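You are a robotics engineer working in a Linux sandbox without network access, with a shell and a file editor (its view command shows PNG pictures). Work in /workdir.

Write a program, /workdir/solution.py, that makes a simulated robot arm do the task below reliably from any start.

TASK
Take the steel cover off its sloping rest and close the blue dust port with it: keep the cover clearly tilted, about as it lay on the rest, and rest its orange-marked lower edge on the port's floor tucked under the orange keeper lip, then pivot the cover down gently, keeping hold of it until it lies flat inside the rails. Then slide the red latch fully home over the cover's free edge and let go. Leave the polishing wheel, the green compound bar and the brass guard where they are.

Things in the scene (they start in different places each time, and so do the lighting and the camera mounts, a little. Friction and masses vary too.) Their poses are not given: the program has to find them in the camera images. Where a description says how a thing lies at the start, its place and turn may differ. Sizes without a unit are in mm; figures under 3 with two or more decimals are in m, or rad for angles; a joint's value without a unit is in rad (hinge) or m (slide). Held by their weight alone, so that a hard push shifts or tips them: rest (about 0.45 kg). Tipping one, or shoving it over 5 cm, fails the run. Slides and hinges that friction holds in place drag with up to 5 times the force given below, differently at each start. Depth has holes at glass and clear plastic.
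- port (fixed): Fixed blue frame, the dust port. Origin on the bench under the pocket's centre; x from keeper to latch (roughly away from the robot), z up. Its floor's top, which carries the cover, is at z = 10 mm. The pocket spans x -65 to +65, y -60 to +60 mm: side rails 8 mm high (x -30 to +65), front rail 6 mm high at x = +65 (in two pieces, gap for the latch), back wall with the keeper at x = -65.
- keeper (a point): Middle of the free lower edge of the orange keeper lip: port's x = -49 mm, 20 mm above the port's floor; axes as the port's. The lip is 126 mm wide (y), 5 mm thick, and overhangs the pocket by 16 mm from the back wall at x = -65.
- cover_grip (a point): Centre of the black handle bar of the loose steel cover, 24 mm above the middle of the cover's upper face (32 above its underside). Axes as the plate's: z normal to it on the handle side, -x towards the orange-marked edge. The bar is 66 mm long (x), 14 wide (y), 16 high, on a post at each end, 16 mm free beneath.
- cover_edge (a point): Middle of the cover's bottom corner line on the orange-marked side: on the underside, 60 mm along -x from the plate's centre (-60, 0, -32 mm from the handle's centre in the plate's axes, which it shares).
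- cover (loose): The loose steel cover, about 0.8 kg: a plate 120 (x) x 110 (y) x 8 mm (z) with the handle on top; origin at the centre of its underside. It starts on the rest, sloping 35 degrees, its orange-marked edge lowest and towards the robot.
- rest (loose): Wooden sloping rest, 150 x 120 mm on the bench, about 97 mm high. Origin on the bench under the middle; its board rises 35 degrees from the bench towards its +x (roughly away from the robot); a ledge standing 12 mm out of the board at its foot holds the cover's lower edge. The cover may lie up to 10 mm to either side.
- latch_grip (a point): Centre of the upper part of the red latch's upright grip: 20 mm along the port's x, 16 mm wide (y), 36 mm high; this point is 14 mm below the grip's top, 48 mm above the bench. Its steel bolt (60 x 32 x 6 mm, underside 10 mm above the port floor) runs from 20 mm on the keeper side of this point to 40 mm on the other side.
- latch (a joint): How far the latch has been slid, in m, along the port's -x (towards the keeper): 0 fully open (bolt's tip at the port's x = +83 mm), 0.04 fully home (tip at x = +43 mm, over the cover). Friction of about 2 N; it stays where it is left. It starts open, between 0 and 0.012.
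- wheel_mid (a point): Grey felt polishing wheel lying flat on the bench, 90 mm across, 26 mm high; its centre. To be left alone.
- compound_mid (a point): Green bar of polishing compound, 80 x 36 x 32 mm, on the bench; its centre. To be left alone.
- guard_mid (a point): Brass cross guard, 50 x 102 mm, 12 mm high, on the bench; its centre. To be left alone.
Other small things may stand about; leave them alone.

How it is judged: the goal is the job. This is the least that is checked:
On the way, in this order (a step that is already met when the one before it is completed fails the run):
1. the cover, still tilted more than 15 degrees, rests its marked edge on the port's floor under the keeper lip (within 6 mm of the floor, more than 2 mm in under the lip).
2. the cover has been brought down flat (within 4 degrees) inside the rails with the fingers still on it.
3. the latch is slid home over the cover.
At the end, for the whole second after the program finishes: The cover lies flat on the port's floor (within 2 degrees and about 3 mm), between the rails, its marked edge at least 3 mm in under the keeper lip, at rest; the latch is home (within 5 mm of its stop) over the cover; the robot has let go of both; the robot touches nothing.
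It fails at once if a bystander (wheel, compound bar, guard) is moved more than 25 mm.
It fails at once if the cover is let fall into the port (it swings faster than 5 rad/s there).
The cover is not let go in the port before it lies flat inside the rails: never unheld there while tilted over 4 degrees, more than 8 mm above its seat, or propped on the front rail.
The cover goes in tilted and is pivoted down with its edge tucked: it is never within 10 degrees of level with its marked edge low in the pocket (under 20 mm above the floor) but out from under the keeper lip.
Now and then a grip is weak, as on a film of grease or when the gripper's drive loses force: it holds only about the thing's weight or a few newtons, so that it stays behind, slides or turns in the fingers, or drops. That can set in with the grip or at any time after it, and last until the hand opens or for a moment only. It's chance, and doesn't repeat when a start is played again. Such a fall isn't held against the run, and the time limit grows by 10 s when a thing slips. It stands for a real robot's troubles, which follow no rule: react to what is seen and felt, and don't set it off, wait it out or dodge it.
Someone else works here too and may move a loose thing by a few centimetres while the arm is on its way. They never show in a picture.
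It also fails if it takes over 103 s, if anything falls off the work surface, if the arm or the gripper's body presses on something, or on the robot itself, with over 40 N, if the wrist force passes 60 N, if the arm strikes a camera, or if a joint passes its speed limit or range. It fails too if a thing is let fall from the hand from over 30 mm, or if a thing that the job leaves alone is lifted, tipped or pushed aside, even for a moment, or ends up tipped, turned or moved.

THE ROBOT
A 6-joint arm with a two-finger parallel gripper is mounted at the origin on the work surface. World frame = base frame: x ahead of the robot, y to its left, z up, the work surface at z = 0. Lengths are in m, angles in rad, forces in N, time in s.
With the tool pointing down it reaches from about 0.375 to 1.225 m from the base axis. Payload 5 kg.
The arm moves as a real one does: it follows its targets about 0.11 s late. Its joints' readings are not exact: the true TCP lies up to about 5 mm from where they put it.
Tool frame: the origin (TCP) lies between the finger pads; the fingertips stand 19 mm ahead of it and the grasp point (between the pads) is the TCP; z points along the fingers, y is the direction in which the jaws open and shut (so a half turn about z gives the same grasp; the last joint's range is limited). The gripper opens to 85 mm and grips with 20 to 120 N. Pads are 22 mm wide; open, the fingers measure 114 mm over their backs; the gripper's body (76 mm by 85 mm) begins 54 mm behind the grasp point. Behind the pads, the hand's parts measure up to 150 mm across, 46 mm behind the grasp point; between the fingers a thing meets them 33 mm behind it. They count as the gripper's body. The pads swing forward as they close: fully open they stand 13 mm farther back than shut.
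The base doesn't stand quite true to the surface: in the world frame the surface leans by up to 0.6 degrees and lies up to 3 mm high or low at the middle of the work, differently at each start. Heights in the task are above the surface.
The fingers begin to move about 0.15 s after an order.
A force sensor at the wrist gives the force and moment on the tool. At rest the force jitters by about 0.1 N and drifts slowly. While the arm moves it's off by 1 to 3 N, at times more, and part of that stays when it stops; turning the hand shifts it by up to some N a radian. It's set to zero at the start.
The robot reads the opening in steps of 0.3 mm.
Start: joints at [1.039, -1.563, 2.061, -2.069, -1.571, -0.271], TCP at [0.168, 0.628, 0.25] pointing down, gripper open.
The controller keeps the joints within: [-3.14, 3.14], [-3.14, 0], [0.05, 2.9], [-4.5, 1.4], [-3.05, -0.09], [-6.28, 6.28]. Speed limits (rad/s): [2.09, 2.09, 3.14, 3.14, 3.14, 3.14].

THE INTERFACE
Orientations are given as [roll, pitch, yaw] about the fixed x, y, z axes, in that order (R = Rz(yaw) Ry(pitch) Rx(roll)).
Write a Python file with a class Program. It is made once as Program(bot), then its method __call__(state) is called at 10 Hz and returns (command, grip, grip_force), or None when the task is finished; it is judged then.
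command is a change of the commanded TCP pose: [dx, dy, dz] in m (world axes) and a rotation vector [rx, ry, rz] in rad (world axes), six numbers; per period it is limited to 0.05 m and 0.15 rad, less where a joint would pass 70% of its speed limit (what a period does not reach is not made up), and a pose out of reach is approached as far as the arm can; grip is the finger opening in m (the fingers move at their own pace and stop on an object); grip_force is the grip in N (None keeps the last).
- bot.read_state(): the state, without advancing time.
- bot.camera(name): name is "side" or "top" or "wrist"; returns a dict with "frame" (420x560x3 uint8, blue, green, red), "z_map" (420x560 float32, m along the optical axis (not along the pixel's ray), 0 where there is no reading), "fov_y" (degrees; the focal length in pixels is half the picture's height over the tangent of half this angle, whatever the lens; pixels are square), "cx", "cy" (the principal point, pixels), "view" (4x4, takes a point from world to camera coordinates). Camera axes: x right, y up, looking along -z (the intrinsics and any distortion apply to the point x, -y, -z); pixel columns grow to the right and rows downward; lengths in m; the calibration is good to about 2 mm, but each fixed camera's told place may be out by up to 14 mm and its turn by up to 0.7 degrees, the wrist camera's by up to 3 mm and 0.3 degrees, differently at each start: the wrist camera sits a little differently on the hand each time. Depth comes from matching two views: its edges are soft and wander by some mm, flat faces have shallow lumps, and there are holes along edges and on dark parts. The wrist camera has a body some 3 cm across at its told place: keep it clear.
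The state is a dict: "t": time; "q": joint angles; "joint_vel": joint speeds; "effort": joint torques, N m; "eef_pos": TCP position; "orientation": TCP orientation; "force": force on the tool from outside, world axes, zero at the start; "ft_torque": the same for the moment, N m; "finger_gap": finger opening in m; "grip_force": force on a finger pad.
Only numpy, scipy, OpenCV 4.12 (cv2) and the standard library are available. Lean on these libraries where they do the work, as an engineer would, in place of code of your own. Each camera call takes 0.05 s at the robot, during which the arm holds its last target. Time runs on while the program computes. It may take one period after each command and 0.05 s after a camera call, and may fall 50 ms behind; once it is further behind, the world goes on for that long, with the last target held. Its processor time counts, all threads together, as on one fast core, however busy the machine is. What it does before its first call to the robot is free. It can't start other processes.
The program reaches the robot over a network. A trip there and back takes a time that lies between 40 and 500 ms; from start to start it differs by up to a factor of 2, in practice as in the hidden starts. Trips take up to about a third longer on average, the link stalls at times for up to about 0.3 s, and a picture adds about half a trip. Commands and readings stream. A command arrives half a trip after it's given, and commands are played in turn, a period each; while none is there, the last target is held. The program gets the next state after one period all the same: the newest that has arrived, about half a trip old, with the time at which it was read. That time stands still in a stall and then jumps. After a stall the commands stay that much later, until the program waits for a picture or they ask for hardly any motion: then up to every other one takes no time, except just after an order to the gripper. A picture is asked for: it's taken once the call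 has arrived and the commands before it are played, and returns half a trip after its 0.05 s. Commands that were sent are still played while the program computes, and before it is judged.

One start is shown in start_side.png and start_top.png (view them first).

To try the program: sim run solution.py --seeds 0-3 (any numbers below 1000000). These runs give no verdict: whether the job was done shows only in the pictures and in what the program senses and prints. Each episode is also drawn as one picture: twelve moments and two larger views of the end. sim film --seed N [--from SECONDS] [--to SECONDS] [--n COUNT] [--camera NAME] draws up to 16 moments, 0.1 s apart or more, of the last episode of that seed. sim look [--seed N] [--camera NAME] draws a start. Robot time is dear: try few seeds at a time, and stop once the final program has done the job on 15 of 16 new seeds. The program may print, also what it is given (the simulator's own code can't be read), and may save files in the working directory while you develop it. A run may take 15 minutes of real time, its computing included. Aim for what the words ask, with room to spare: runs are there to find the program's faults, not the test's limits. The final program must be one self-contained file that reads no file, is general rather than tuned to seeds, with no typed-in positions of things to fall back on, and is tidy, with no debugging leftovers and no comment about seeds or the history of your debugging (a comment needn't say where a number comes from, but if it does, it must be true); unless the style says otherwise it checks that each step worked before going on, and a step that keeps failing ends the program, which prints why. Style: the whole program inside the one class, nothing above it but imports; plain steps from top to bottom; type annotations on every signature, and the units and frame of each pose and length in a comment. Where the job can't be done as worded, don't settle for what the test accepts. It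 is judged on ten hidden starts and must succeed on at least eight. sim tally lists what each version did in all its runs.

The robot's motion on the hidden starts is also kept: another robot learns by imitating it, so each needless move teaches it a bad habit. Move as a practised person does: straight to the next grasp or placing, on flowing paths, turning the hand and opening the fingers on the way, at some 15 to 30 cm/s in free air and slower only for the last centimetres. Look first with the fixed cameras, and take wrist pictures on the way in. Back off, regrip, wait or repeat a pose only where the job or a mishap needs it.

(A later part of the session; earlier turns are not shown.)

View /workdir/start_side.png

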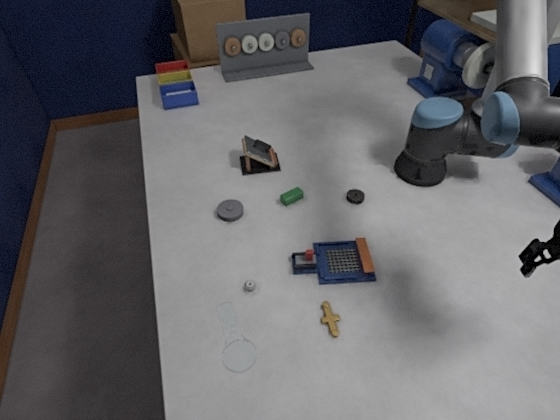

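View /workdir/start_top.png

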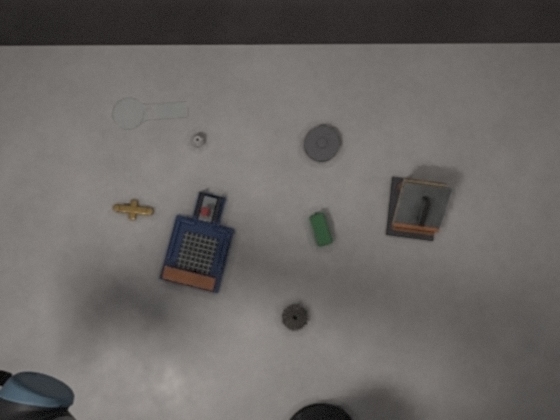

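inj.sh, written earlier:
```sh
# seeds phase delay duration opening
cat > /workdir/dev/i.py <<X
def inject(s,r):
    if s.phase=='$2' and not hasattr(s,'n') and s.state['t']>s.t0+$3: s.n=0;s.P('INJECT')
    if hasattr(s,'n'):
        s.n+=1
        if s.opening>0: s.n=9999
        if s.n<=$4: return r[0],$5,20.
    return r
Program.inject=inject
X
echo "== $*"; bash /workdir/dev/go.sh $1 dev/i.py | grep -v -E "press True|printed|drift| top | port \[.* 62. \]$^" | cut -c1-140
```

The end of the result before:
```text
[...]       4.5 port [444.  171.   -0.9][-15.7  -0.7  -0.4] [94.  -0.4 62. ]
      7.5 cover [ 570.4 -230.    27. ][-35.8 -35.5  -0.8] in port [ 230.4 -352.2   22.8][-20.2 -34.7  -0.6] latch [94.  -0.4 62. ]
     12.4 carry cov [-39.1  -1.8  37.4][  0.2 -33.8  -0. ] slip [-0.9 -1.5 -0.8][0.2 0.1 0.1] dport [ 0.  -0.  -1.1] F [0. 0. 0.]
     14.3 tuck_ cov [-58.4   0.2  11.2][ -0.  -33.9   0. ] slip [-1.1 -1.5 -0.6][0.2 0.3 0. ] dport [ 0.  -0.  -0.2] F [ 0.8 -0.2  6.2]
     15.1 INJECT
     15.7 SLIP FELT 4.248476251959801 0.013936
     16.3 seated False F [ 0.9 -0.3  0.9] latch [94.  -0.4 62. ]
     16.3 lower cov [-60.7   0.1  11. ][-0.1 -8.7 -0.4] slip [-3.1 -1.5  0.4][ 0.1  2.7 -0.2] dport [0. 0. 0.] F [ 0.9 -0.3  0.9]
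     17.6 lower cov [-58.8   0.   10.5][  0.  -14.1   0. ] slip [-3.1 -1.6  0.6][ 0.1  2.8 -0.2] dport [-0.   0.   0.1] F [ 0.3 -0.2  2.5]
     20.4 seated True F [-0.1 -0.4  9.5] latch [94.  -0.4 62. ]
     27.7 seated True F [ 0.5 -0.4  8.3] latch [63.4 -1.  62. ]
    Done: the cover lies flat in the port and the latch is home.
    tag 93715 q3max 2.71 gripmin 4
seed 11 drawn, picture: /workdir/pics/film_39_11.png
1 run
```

```bash
cd /workdir; bash dev/inj.sh 10-10 carry_cover 1.2 4 0.01385; bash dev/inj.sh 15-15 slide_latch 2.0 99 0.0165
```

```bash
cd /workdir; cat solution.py
```

```text
== 10-10 carry_cover 1.2 4 0.01385
seed 10: ran (41.07 s, 0.41 s of it while the program computed)
  peaks (forces smoothed over 0.04 s; joint_speed as a share of its limit): {'wrist_N': 32.88, 'joint_speed': 0.39}
      4.7 port [482.6 106.1   3.8][-11.2  -0.    0.1] [95.9 -0.6 62. ]
      7.7 cover [ 533.3 -307.4   28.1][ -4.  -34.7  -0.4] in port [ 130.2 -395.7   24.5][  7.3 -34.6  -0.5] latch [95.9 -0.6 62. ]
     10.9 INJECT
     12.8 carry cov [-69.2   1.3  50.9][ 0.1 -3.4  0.2] slip [-18.2   1.4  27.5][ 0.1 30.5  0.2] dport [ 0.  -0.  -0.7] F [0. 0. 0.]
    Trying again: the cover has slipped in the fingers.
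     21.2 cover [333.2 293.2   4. ][-11.3   0.    0.5] in port [-182.9  154.4    1.1][-0.1  0.1  0.5] latch [95.9 -0.6 62. ]
     25.8 carry cov [-38.8   1.2  37.2][  0.2 -33.7  -0. ] slip [-0.1  1.3 -0.3][0.1 0.2 0.1] dport [ 0. -0.  0.] F [0. 0. 0.]
     27.8 tuck_ cov [-58.4   0.1  10.9][ -0.1 -34.    0. ] slip [-0.3  1.3 -0.2][0.1 0.3 0.1] dport [-0.  -0.  -0.1] F [ 1.6 -0.2  6. ]
     32.4 seated True F [-4.4  0.5 24.2] latch [95.9 -0.6 62. ]
     39.5 seated True F [0.1 0.1 7.4] latch [63.2 -1.1 62. ]
    Done: the cover lies flat in the port and the latch is home.
    tag 98674 q3max 2.71 gripmin 4
seed 10 drawn, picture: /workdir/pics/film_40_10.png
1 run
== 15-15 slide_latch 2.0 99 0.0165
seed 15: ran (25.98 s, 0.3 s of it while the program computed)
  peaks (forces smoothed over 0.04 s; joint_speed as a share of its limit): {'wrist_N': 27.09, 'joint_speed': 0.36}
      4.3 port [450.2 170.3   1.9][-15.1  -0.2   0.5] [96.3 -0.5 62. ]
      7.4 cover [ 565.9 -286.2   25.4][  1.2 -34.9  -0.2] in port [ 230.7 -410.3   26.4][ 16.6 -34.6  -0.7] latch [96.3 -0.5 62. ]
     12.4 carry cov [-39.    2.   37.5][ -0.2 -33.8   0.1] slip [-0.4  2.4 -0.5][-0.1  0.1 -0. ] dport [ 0.  -0.  -0.2] F [0. 0. 0.]
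     14.2 tuck_ cov [-58.    0.5  11.1][ -0.1 -33.8   0.1] slip [-0.7  2.5 -0.1][-0.2  0.4 -0. ] dport [-0.  -0.  -0.2] F [ 2.  -1.  11.4]
     18.6 seated True F [-2.5 -1.2 14.2] latch [96.3 -0.5 62. ]
     21.2 INJECT
     24.5 seated True F [ 0.1 -0.1  8. ] latch [64.2 -1.  62. ]
    Done: the cover lies flat in the port and the latch is home.
    tag 30575 q3max 2.71 gripmin 98
seed 15 drawn, picture: /workdir/pics/film_41_15.png
1 run
```

```text
from collections.abc import Generator, Iterator, Sequence
from types import SimpleNamespace
from typing import Any

import cv2
import numpy as np
from scipy.interpolate import BSpline
from scipy.ndimage import map_coordinates
from scipy.optimize import least_squares, minimize
from scipy.spatial.transform import Rotation


class Program:
    """Close the dust port: fetch the cover, tuck it in, pivot it flat, slide the latch home.

    Lengths are in m, angles in rad, forces in N, times in s. A pose is a 4x4 matrix, in the
    world frame unless its comment names another.
    Port frame:  origin on the bench under the pocket's centre, x from keeper to latch, z up.
    Cover frame: origin at the middle of the marked bottom edge, x towards the free edge,
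                 z towards the handle.
    """

    class Mishap(Exception):
        """A step did not work, and may be tried again."""

    PERIOD = 0.1                             # s
    ATTEMPTS = 5

    # Port frame, m.
    FLOOR_Z = 0.010
    GRILLE_HALF = (0.045, 0.043)             # half sizes of the grille in the floor's middle
    ENTRY_X = -0.038                         # where the marked edge comes down, clear of the lip
    ENTRY_Z = 0.038                          # the marked edge's height before it goes in
    TUCK_X = -0.059                          # where the marked edge rests under the lip
    FRAME_FRONT_X = 0.079                    # front face of the blue frame, beside the latch
    LATCH_HALF = (0.009, 0.007)              # half sizes of the grip's top, less its bevel
    LATCH_TOP_Z = 0.062
    LATCH_HOLD_Z = 0.052                     # TCP height on the latch's grip
    LATCH_HOME_X = 0.063                     # centre of the latch's grip when it is home

    # Cover frame, m.
    PLATE_HALF = (0.060, 0.055)
    PLATE_TOP = (0.060, 0.0, 0.008)          # middle of the upper face
    HOLD = (0.060, 0.0, 0.035)               # TCP on the handle

    TILT = np.radians(34.0)                  # the cover's slope as it is carried and tucked in
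    LEAN = np.radians(15.0)                  # the hand is this much more upright, to spare the elbow
    CARRY_Z = 0.11                           # m, world: the marked edge passes above the rest
    WIDE, NARROW = 0.085, 0.045              # finger openings, m
    COVER_GRIP, LATCH_GRIP = 100.0, 25.0     # N

    def __init__(self, bot: Any) -> None:
        self.bot = bot
        self.state: dict = {}
        self.target = np.eye(4)              # commanded TCP pose
        self.opening = self.WIDE             # commanded finger opening, m
        self.grip_force = self.COVER_GRIP
        self.holding = False                 # whether the cover should be in the fingers
        self.lost_at: np.ndarray | None = None   # m, world: where the cover was last in the hand
        self.mount = np.eye(4)               # wrist camera's pose, tool frame
        self.port = np.eye(4)                # port's pose
        self.port_measured = False           # whether the wrist camera has refined it
        self.latch = np.zeros(3)             # m, port frame: centre of the top of the latch's grip
        self.cover = np.eye(4)               # cover's pose when last seen
        self.in_hand = np.eye(4)             # cover's pose, frame of the commanded TCP
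        self.free_force = np.zeros(3)        # N, world: wrist force with the cover hanging free
        self.sag = np.eye(4)                 # TCP's pose under that load, frame of the commanded TCP
        self.measured_state: dict = {}       # the state when the held cover was last measured
        self.clear_spots = np.zeros((0, 3))  # m, world: bench points with room for the cover
        self.hold = self.hand(self.HOLD, -self.LEAN)     # TCP pose on the handle, cover frame
        self.steps = self.job()

    def __call__(self, state: dict) -> tuple[np.ndarray, float, float] | None:
        self.state = state
        try:
            command = next(self.steps, None)
        except self.Mishap as mishap:
            print(f"Giving up: {mishap}.")
            return None
        return None if command is None else (command, self.opening, self.grip_force)

    # ---------------------------------------------------------------- the job

    def job(self) -> Iterator[np.ndarray]:
        self.target = self.measured_tool()
        self.mount = np.linalg.inv(self.bot.camera("wrist")["view"] @ self.target)
        self.survey()
        if self.bearing(self.port) > self.bearing(self.cover):
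            # The hand starts on the left, so it passes the port on its way to the cover.
            yield from self.look_at_port()

        for attempt in range(1, self.ATTEMPTS + 1):
            try:
                if self.holding:
                    yield from self.set_cover_aside()
                if self.lost_at is not None:
                    yield from self.search_for_cover()
                yield from self.grasp_cover()
                yield from self.carry_cover()
                yield from self.tuck_cover()
                yield from self.lower_cover()
                break
            except self.Mishap as mishap:
                if attempt == self.ATTEMPTS:
                    raise
                print(f"Trying again: {mishap}.")
        yield from self.release(self.NARROW)

        for attempt in range(1, self.ATTEMPTS + 1):
            try:
                yield from self.slide_latch(0.0 if attempt == 1 else 0.003)
                break
            except self.Mishap as mishap:
                if attempt == self.ATTEMPTS:
                    raise
                print(f"Trying again: {mishap}.")
        print("Done: the cover lies flat in the port and the latch is home.")

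    def look_at_port(self, via: Sequence[np.ndarray] = ()) -> Iterator[np.ndarray]:
        """Pass by the port and measure it; a held cover's edge goes by `via` (m, world)."""
        y = 0.165 if self.holding else 0.03              # m, port frame: the cover blocks the view
        for z in (0.185, 0.21, 0.24):                    # m, port frame
            viewpoint = self.port @ self.hand((-0.035, y, z), self.TILT - self.LEAN)
            if self.holding:
                yield from self.move_cover(viewpoint @ self.in_hand, via)
            else:
                yield from self.move(viewpoint)
            try:
                self.measure_port(self.picture())
                return
            except self.Mishap as mishap:
                print(f"Looking again: {mishap}.")
                via = ()
        raise self.Mishap("the port cannot be measured")

    def grasp_cover(self) -> Iterator[np.ndarray]:
        """Look at the cover from just above its handle, go down along its normal and grip."""
        self.opening, self.grip_force = self.WIDE, self.COVER_GRIP
        viewpoint = self.cover @ self.hold @ self.pose((0.0, 0.0, -0.095))
        yield from self.move(viewpoint, via=[self.shifted(viewpoint, 0.03)[:3, 3]]
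                             if self.target[2, 3] > viewpoint[2, 3] + 0.03 else [])
        self.lost_at = self.place(self.cover, self.PLATE_TOP)
        self.cover = self.find_cover(self.picture(), self.lost_at, 0.14)

        grasp = self.cover @ self.hold
        self.opening = 0.06                              # m
        yield from self.move(grasp, via=[self.place(grasp, (0.0, 0.0, -0.05))], speed=0.15)
        if not (yield from self.grip(0.014)):
            raise self.Mishap("the fingers missed the cover's handle")
        self.in_hand = np.linalg.inv(self.hold)
        self.holding, self.lost_at = True, None

    def carry_cover(self) -> Iterator[np.ndarray]:
        """Bring the cover, tilted, to just above the pocket, and see how it sits in the hand."""
        if self.in_pocket(self.cover):
            yield from self.back_out_of_pocket()
        else:
            via = [self.at_carry_height(self.place(self.cover, (0.0, 0.0, 0.04)))]     # m, world
            if not self.port_measured:
                yield from self.look_at_port(via)
                via = []
            entry = self.entry_pose()
            yield from self.move_cover(entry, via + [self.at_carry_height(entry[:3, 3])])
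        picture = self.picture()
        self.weigh()
        self.inspect_hold(picture)
        self.align_port_by_latch(picture)

    def tuck_cover(self) -> Iterator[np.ndarray]:
        """Curve the marked edge down and in under the lip, and rest it on the floor."""
        tucked = self.pose((self.TUCK_X, 0.0, self.FLOOR_Z + 0.0005), tilt=self.TILT)  # port frame
        cover = np.linalg.inv(self.port) @ self.cover                                  # port frame
        for _ in range(3):
            corner = self.place(self.port, (cover[0, 3], 0.0, self.FLOOR_Z + 0.002))   # m, world
            for pose in self.path(self.port @ tucked, [corner], self.in_hand, 0.05, landing=0.02):
                if self.slip_felt():
                    break
                yield from self.step(pose)
            cover = self.inspect_hold(self.picture())
            in_place = np.all(np.abs(cover[:3, 3] - tucked[:3, 3]) < 0.002)
            if in_place and self.slope(cover) > self.TILT - 0.1 and self.support() < 20.0:
                if (yield from self.press(-self.port[:3, 2], 0.003, self.free_force, 1.5)):
                    return
        raise self.Mishap("the marked edge did not come to rest under the lip")

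    def lower_cover(self) -> Iterator[np.ndarray]:
        """Pivot the cover flat about its marked edge, keeping the edge lightly on the floor."""
        for _ in range(4):
            seat = self.port @ self.pose((self.TUCK_X, 0.0, self.FLOOR_Z))
            limit = max(self.support(), 8.0) + 6.0       # N: more means that the cover has landed
            give = 0.0                                   # m, world z: yielding to the floor
            for pose in self.path(seat, (), self.in_hand, 0.11, landing=0.012):
                if self.slip_felt() or self.support() > limit:
                    break
                give = np.clip(give + 1.2e-5 * (self.support() - 5.0), -0.002, 0.003)
                yield from self.step(self.shifted(pose, give))
            else:
                yield from self.press(-self.port[:3, 2], 0.002, self.free_force, 5.0)

            picture = self.picture()
            if self.seated(picture):
                return
            # It slipped or caught on a rail: line it up again, tilted clear of the rails.
            tilt = max(self.slope(self.inspect_hold(picture)), 0.25)
            lined_up = self.pose((self.TUCK_X, 0.0, self.FLOOR_Z + 0.0005), tilt=tilt)  # port frame
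            yield from self.move_cover(self.port @ lined_up, speed=0.06)
            self.inspect_hold(self.picture())
        raise self.Mishap("the cover does not lie flat inside the rails")

    def slide_latch(self, caution: float) -> Iterator[np.ndarray]:
        """Grip the latch, slide it to its stop, let go, rise and check the result.

        The hand slows to a creep `caution` (m) before the place where the stop should be.
        """
        # The fingers centre the handle, so its apparent offset (m, tool y) is the camera's error.
        y = self.place(self.in_hand, self.HOLD)[1]
        grasp = self.port @ self.hand((self.latch[0], y, self.LATCH_HOLD_Z))
        self.grip_force = self.LATCH_GRIP
        yield from self.move(grasp, via=[self.place(grasp, (-0.02, 0.0, -0.02))], speed=0.2)
        if (yield from self.grip(0.016)):
            home = self.port @ self.hand((self.LATCH_HOME_X + caution, y, self.LATCH_HOLD_Z))
            yield from self.move(home, speed=0.05)
            # The readings lag, so the force read now is the drag of the sliding latch.
            yield from self.press(-self.port[:3, 0], caution + 0.003, self.state["force"], 3.0)
        yield from self.release(self.NARROW)

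        yield from self.move(self.shifted(self.target, 0.07), speed=0.2)
        picture = self.picture()
        self.level_port(picture)
        self.align_port_front(picture)
        self.latch = self.find_latch(picture)
        if self.latch[0] > self.LATCH_HOME_X + 0.003:
            raise self.Mishap("the latch is not home")
        if not self.seated(picture):
            raise self.Mishap("the cover does not lie flat under the latch")

    # ---------------------------------------------------------------- after a mishap

    def back_out_of_pocket(self) -> Iterator[np.ndarray]:
        """Tilt the held cover up about its marked edge and draw it out from under the lip."""
        edge = self.place(np.linalg.inv(self.port), (self.target @ self.in_hand)[:3, 3])  # port
        x, z = max(edge[0], self.TUCK_X + 0.002), max(edge[2], self.FLOOR_Z + 0.0015)
        yield from self.move_cover(self.port @ self.pose((x, 0.0, z), tilt=self.TILT), speed=0.09)
        corner = self.place(self.port, (max(x, self.ENTRY_X), 0.0, z))                    # world
        yield from self.move_cover(self.entry_pose(), [corner], speed=0.06)

    def set_cover_aside(self) -> Iterator[np.ndarray]:
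        """Lay a badly held cover on the nearest clear patch of bench, to take a new grip."""
        if self.in_pocket(self.target @ self.in_hand):
            yield from self.back_out_of_pocket()
        if not len(self.clear_spots):
            raise self.Mishap("there is no clear patch of bench to lay the cover on")
        cover = self.target @ self.in_hand
        spot = self.clear_spots[np.argmin(np.linalg.norm(self.clear_spots - cover[:3, 3], axis=1))]
        laid = self.pose(spot, yaw=self.heading(self.port)) @ self.pose((-0.06, 0.0, 0.0))
        yield from self.move_cover(self.shifted(laid, 0.05), [self.at_carry_height(cover[:3, 3]),
                                                              self.at_carry_height(laid[:3, 3])])
        picture = self.picture()
        self.weigh()
        self.measure_hold(picture)
        laid[2, 3] -= self.place(np.linalg.inv(picture.bench), laid[:3, 3])[2]
        yield from self.move_cover(self.shifted(laid, 0.002), speed=0.06)
        if not (yield from self.press(np.array([0.0, 0.0, -1.0]), 0.015, self.free_force, 4.0)):
            raise self.Mishap("the cover did not meet the bench")
        self.cover = self.target @ self.in_hand
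        yield from self.release(self.NARROW)

    def search_for_cover(self) -> Iterator[np.ndarray]:
        """Rise and look around the place where the cover went missing."""
        self.opening = self.WIDE
        x, y, _ = self.lost_at
        yaw = self.heading(self.target)
        for height in (0.2, 0.36):                       # of the TCP, m, world
            viewpoint = self.pose((x, y, height), yaw) @ self.hand((-0.04, 0.0, 0.0), 0.2)
            yield from self.move(viewpoint, via=[self.place(self.target, (0.0, 0.0, -0.06))])
            try:
                self.cover = self.find_cover(self.picture(), self.lost_at, 0.1 + height)
                return
            except self.Mishap:
                continue
        raise self.Mishap("the cover is nowhere to be seen with its handle up")
< truncated lines 282-482 >
...eper")
        keeper = points[lip & top.valid][:, :2]
        forward = np.linalg.eigh(np.cov(keeper.T))[1][:, 0]
        forward *= np.sign(forward @ keeper.mean(0))     # away from the robot
        self.port = self.pose((*(keeper.mean(0) + 0.064 * forward), 0.0), np.arctan2(*forward[::-1]))

        # Clear plastic shows only as holes in the depth, so holes count as things too.
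        taken = cv2.medianBlur(np.uint8(top.no_depth | (np.abs(top.height) > 0.008)), 5)
        pixel = np.median(np.linalg.norm(np.diff(points, axis=1), axis=2)[in_reach[:, 1:]])  # m
        room = pixel * cv2.distanceTransform(np.pad(1 - taken, 1), cv2.DIST_L2, 5)[1:-1, 1:-1]
        self.clear_spots = points[in_reach & (room > 0.13) & (radius > 0.48) & (radius < 0.85)]

    def measure_port(self, picture: SimpleNamespace) -> None:
        """Refine the port's pose from the rim of its grey grille, and find the latch.

        Glare can bleach the blue floor, so the rim is found by contrast, not by a threshold.
        """
        self.level_port(picture)
        floor = self.on_plane(picture, self.port, self.FLOOR_Z + 0.0005)
        pixels = np.array([(100, 100), (400, 100), (400, 300), (100, 300)])
        to_pixels = cv2.getPerspectiveTransform(floor[pixels[:, 1], pixels[:, 0]], np.float32(pixels))
        # Points round the rim and their outward normals, as x + iy (m, port frame).
        normals = np.repeat([1, -1, 1j, -1j], 40)
        rim = normals * (np.repeat(self.GRILLE_HALF, 80) + 1j * np.tile(np.linspace(-0.038, 0.038, 40), 4))

        def contrast(fit: np.ndarray, reach: float) -> np.ndarray:
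            """How much bluer it is `reach` (m) outside than inside, for rims at x, y (mm), yaw (deg)."""
            x, y, yaw = np.reshape(fit, (-1, 3)).T[..., None, None]
            spots = (rim + reach * normals * [[1], [-1]]) * np.exp(1j * np.radians(yaw)) + (x + 1j * y) / 1000
            u, v = cv2.perspectiveTransform(spots.view(float).reshape(-1, 1, 2), to_pixels)[:, 0].T
            blueness = map_coordinates(picture.blueness, [v, u], order=1).reshape(spots.shape)
            return np.mean(blueness[:, 0] - blueness[:, 1], axis=1)

        def cost(fit: np.ndarray) -> float:
            return -contrast(fit, 0.0012)[0]

        grid = np.mgrid[-36:37:4, -36:37:4, -6:7:3].reshape(3, -1).T.astype(float)
        rough = grid[np.argmax(contrast(grid, 0.003))]
        fit = minimize(cost, rough, method="Nelder-Mead",
                       options={"initial_simplex": rough + 2 * np.eye(4, 3), "xatol": 0.02}).x
        if contrast(fit, 0.003)[0] < 0.07:
            raise self.Mishap("the port's grille is not to be seen")
        self.port = self.port @ self.pose((fit[0] / 1000, fit[1] / 1000, 0.0), np.radians(fit[2]))
        self.latch = self.find_latch(picture)
        self.port_measured = True

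    def level_port(self, picture: SimpleNamespace) -> None:
        """Stand the port's pose on the bench as this picture shows it."""
        local = np.linalg.inv(picture.bench) @ self.port
        self.port = picture.bench @ self.pose((*local[:2, 3], 0.0), self.heading(local))

    def align_port_by_latch(self, picture: SimpleNamespace) -> None:
        """Shift the port's pose to where the latch, seen beyond the held cover, puts it."""
        try:
            drift = self.find_latch(picture) - self.latch            # m, port frame
        except self.Mishap:
            return
        if np.linalg.norm(drift) < 0.008:
            self.port = self.port @ self.pose(drift)

    def align_port_front(self, picture: SimpleNamespace) -> None:
        """Shift the port's pose along its x to where its front face, seen from beyond, stands."""
        x, y = self.on_plane(picture, self.port, 0.0)[picture.blue].T
        x = x[(np.abs(np.abs(y) - 0.056) < 0.01) & (np.abs(x - self.FRAME_FRONT_X + 0.004) < 0.01)]
        if len(x) > 100:
            self.port = self.port @ self.pose((np.percentile(x, 97) - self.FRAME_FRONT_X, 0.0, 0.0))

    def find_latch(self, picture: SimpleNamespace) -> np.ndarray:
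        """Centre of the top of the latch's red grip, m, port frame."""
        top = self.on_plane(picture, self.port, self.LATCH_TOP_Z)
        near = np.linalg.norm(top - (0.083, 0.0), axis=2) < 0.045
        face = self.largest(near & (picture.redness > 0.05) & picture.valid
                            & (np.abs(picture.height - self.LATCH_TOP_Z) < 0.003), "the latch")
        rough = top[face].mean(0)
        red = top[(np.linalg.norm(top - rough, axis=2) < 0.016)
                  & (picture.redness > 0.5 * np.median(picture.redness[face]))]
        # The grip's sides are red too, so only the edges away from the camera are the top's own.
        away = np.sign(rough - self.place(np.linalg.inv(self.port), picture.eye)[:2])
        centre = away * (np.percentile(red * away, 98, axis=0) - self.LATCH_HALF)
        if np.linalg.norm(centre - rough) > 0.004 or face[:3].any() or face[:, -3:].any():
            raise self.Mishap("the latch is partly hidden")
        return np.array([*centre, self.LATCH_TOP_Z])

    def measure_hold(self, picture: SimpleNamespace) -> np.ndarray:
        """Measure the held cover; its pose in the tool frame."""
        self.check_fingers()
        cover = self.find_cover(picture, self.place(picture.tool, (0.0, 0.0, 0.025)), 0.1, held=True)
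        in_tool = np.linalg.inv(picture.tool) @ cover
        self.cover = self.measured_tool() @ in_tool
        self.in_hand = self.sag @ in_tool
        self.measured_state = self.state
        return in_tool

    def find_cover(self, picture: SimpleNamespace, near: np.ndarray, radius: float,
                   held: bool = False) -> np.ndarray:
        """The cover's pose, searched for within `radius` (m) of a point (m, world)."""
        candidates = (picture.valid & ~picture.blue & (picture.height > 0.004)
                      & (np.linalg.norm(picture.points - near, axis=2) < radius))
        for _ in range(4):
            face = self.fit_plane(picture.points[candidates], 0.0015)
            flat = candidates & (np.abs(self.seen_from(face, picture.points)[..., 2]) < 0.003)
            plate = self.largest(flat, "the cover")
            try:
                return self.fit_cover(picture, plate, held)
            except self.Mishap:
                candidates &= ~plate
        raise self.Mishap("the cover is not to be seen")

    def fit_cover(self, picture: SimpleNamespace, plate: np.ndarray, held: bool) -> np.ndarray:
        """The cover's pose, given the pixels of a flat face that may be its plate."""
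        face = self.fit_plane(picture.points[plate & picture.valid], 0.0015)
        local = self.seen_from(face, picture.points)
        flat = self.on_plane(picture, face, 0.0)
        cells, *_ = np.histogram2d(*flat[plate].T, bins=40, range=[(-0.1, 0.1)] * 2)   # 5 mm each
        if self.slope(face) > 0.95 or np.count_nonzero(cells) < 160:
            raise self.Mishap("the face is too steep or too small")

        # A first guess of its middle and direction (m, face frame), from the hand or the handle.
        if held:
            tool = np.linalg.inv(face) @ picture.tool
            forward = tool[:2, 0] / np.linalg.norm(tool[:2, 0])
            ahead = np.percentile((flat[plate] - tool[:2, 3]) @ forward, 99.5)
            middle = tool[:2, 3] + (ahead - self.PLATE_HALF[0]) * forward
        else:
            raised = (picture.valid & (np.abs(local[..., 2] - 0.0315) < 0.004)
                      & (np.linalg.norm(local[..., :2], axis=2) < 0.06))
            handle = local[self.largest(raised, "the handle") & raised][:, :2]
            spread, axes = np.linalg.eigh(np.cov(handle.T))
            if not (0.012 ** 2 < spread[1] < 0.025 ** 2 and spread[0] < 0.008 ** 2):
                raise self.Mishap("the face has no handle")
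            middle, forward = handle.mean(0), axes[:, 1]
            mark = (flat[plate & picture.orange] - middle) @ forward
            if len(mark) > 50:
                forward = -np.sign(np.median(mark)) * forward
            else:                                        # the mark may be under the lip
                forward = np.sign(forward @ (face[:3, :2].T @ self.port[:3, 0])) * forward
        guess = face @ self.pose((*middle, 0.0), np.arctan2(*forward[::-1]))

        beyond = picture.blue | (picture.valid & (local[..., 2] < -0.004))
        rim = self.on_plane(picture, guess, 0.0)[self.outline(plate, beyond, 4)]
        rim = rim[rim[:, 0] > -0.045]                    # a ledge or the lip hides the marked end
        fit = self.fit_rim(rim)
        if fit is None:
            if held:
                raise self.Mishap("the plate does not show its shape")
            fit = np.eye(4)                              # the handle alone will do for a grasp
        return guess @ fit @ self.pose(np.negative(self.PLATE_TOP))

    def fit_rim(self, rim: np.ndarray) -> np.ndarray | None:
        """Pose of the plate's middle, if it fits these rim points (m, frame of a close guess)."""
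        def outside(fit: np.ndarray) -> np.ndarray:
            x, y, yaw, margin = fit
            turn = np.array([[np.cos(yaw), -np.sin(yaw)], [np.sin(yaw), np.cos(yaw)]])
            return np.abs((rim - (x, y)) @ turn) - self.PLATE_HALF - margin

        def errors(fit: np.ndarray) -> np.ndarray:
            return np.r_[outside(fit).max(axis=1), 3.0 * fit[3]]

        fit = np.zeros(4)
        for scale in (0.003, 0.0007):
            fit = least_squares(errors, fit, loss="cauchy", f_scale=scale, x_scale=(1, 1, 20, 1)).x
        on_sides = np.sum((np.abs(outside(fit)) < 0.002) & (errors(fit)[:-1, None] < 0.002), axis=0)
        if on_sides.min() < 30 or on_sides.sum() < 0.5 * len(rim) or abs(fit[3]) > 0.003:
            return None
        return self.pose((fit[0], fit[1], 0.0), fit[2])

    def fit_plane(self, points: np.ndarray, tolerance: float) -> np.ndarray:
        """A pose, z upwards, on the plane that most points (m) lie within `tolerance` (m) of."""
        if len(points) < 50:
            raise self.Mishap("too little of a face is to be seen")
        points = points[::1 + len(points) // 4000].astype(float)
        a, b, c = points[np.random.default_rng(0).integers(len(points), size=(3, 150))]
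        normals = np.cross(b - a, c - a) + 1e-12
        normals /= np.linalg.norm(normals, axis=1, keepdims=True)
        near = np.abs(points @ normals.T - np.sum(a * normals, axis=1)) < tolerance
        inliers = near[:, np.argmax(near.sum(axis=0))]
        for _ in range(3):
            centre = points[inliers].mean(0)
            normal = np.linalg.eigh(np.cov(points[inliers].T))[1][:, 0]
            inliers = np.abs((points - centre) @ normal) < tolerance
        pose = self.pose(centre)
        pose[:3, :3] = Rotation.align_vectors(np.copysign(1, normal[2]) * normal, (0, 0, 1))[0].as_matrix()
        return pose

    def largest(self, mask: np.ndarray, name: str) -> np.ndarray:
        """The largest connected part of a mask, with its pinholes filled."""
        closed = cv2.morphologyEx(np.uint8(mask), cv2.MORPH_CLOSE, np.ones((3, 3), np.uint8))
        count, labels, stats, _ = cv2.connectedComponentsWithStats(closed, connectivity=4)
        if count < 2 or stats[1:, cv2.CC_STAT_AREA].max() < 40:
            raise self.Mishap(f"{name} is not to be seen")
        return labels == 1 + np.argmax(stats[1:, cv2.CC_STAT_AREA])

    @staticmethod
    def outline(mask: np.ndarray, neighbour: np.ndarray, reach: int) -> np.ndarray:
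        """The pixels of a mask's outer contour that lie within `reach` pixels of `neighbour`."""
        contours, _ = cv2.findContours(np.uint8(mask), cv2.RETR_EXTERNAL, cv2.CHAIN_APPROX_NONE)
        drawn = cv2.drawContours(np.zeros(mask.shape, np.uint8), contours, -1, 1)
        return (drawn & cv2.dilate(np.uint8(neighbour), np.ones((2 * reach + 1,) * 2, np.uint8))) > 0

    def on_plane(self, picture: SimpleNamespace, frame: np.ndarray, z: float) -> np.ndarray:
        """Per pixel, x and y (m, in `frame`) of where its ray meets that frame's height z."""
        eye = self.place(np.linalg.inv(frame), picture.eye).astype(np.float32)
        rays = cv2.transform(picture.rays, frame[:3, :3].T)
        return eye[:2] + rays[..., :2] * ((z - eye[2]) / np.minimum(rays[..., 2:], -1e-3))

    # ---------------------------------------------------------------- geometry

    def measured_tool(self) -> np.ndarray:
        """The TCP's pose as the joints report it."""
        pose = self.pose(self.state["eef_pos"])
        pose[:3, :3] = Rotation.from_euler("xyz", self.state["orientation"]).as_matrix()
        return pose

    def entry_pose(self) -> np.ndarray:
        """The cover's pose just above the pocket."""
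        return self.port @ self.pose((self.ENTRY_X, 0.0, self.ENTRY_Z), tilt=self.TILT)

    def at_carry_height(self, point: np.ndarray) -> np.ndarray:
        """A point (m, world) raised to the carrying height."""
        return np.array([point[0], point[1], max(point[2], self.CARRY_Z)])

    def hand(self, point: Sequence[float], tilt: float = 0.0) -> np.ndarray:
        """Tool pose at a point (m) of some frame: fingers along its -z, camera on its +x side.

        `tilt` (rad) swings the fingers towards that frame's +x.
        """
        return self.pose(point, tilt=tilt) @ np.diag([1.0, -1.0, -1.0, 1.0])

    def shifted(self, pose: np.ndarray, rise: float) -> np.ndarray:
        """A pose raised by `rise` (m, world z)."""
        return self.pose((0.0, 0.0, rise)) @ pose

    @staticmethod
    def pose(point: Sequence[float], yaw: float = 0.0, tilt: float = 0.0) -> np.ndarray:
        """Pose at a point (m) whose x axis heads along `yaw` and rises by `tilt` (rad)."""
        pose = np.eye(4)
        pose[:3, :3] = Rotation.from_euler("ZY", (yaw, -tilt)).as_matrix()
        pose[:3, 3] = point
        return pose

    @staticmethod
    def place(pose: np.ndarray, point: Sequence[float]) -> np.ndarray:
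        """A point (m) given in a pose's own frame, in the frame that the pose is given in."""
        return pose[:3, :3] @ point + pose[:3, 3]

    @staticmethod
    def seen_from(pose: np.ndarray, points: np.ndarray) -> np.ndarray:
        """An image of points (m, world) in a pose's own frame."""
        return cv2.transform(points, np.linalg.inv(pose)[:3])

    @staticmethod
    def slope(pose: np.ndarray) -> float:
        """Angle (rad) between a pose's z axis and that of the frame it is given in."""
        return float(np.arccos(np.clip(pose[2, 2], -1.0, 1.0)))

    @staticmethod
    def heading(pose: np.ndarray) -> float:
        """Direction (rad, about z) of a pose's x axis."""
        return float(np.arctan2(pose[1, 0], pose[0, 0]))

    @staticmethod
    def bearing(pose: np.ndarray) -> float:
        """Direction (rad, about world z) from the robot's base to a pose."""
        return float(np.arctan2(pose[1, 3], pose[0, 3]))
```

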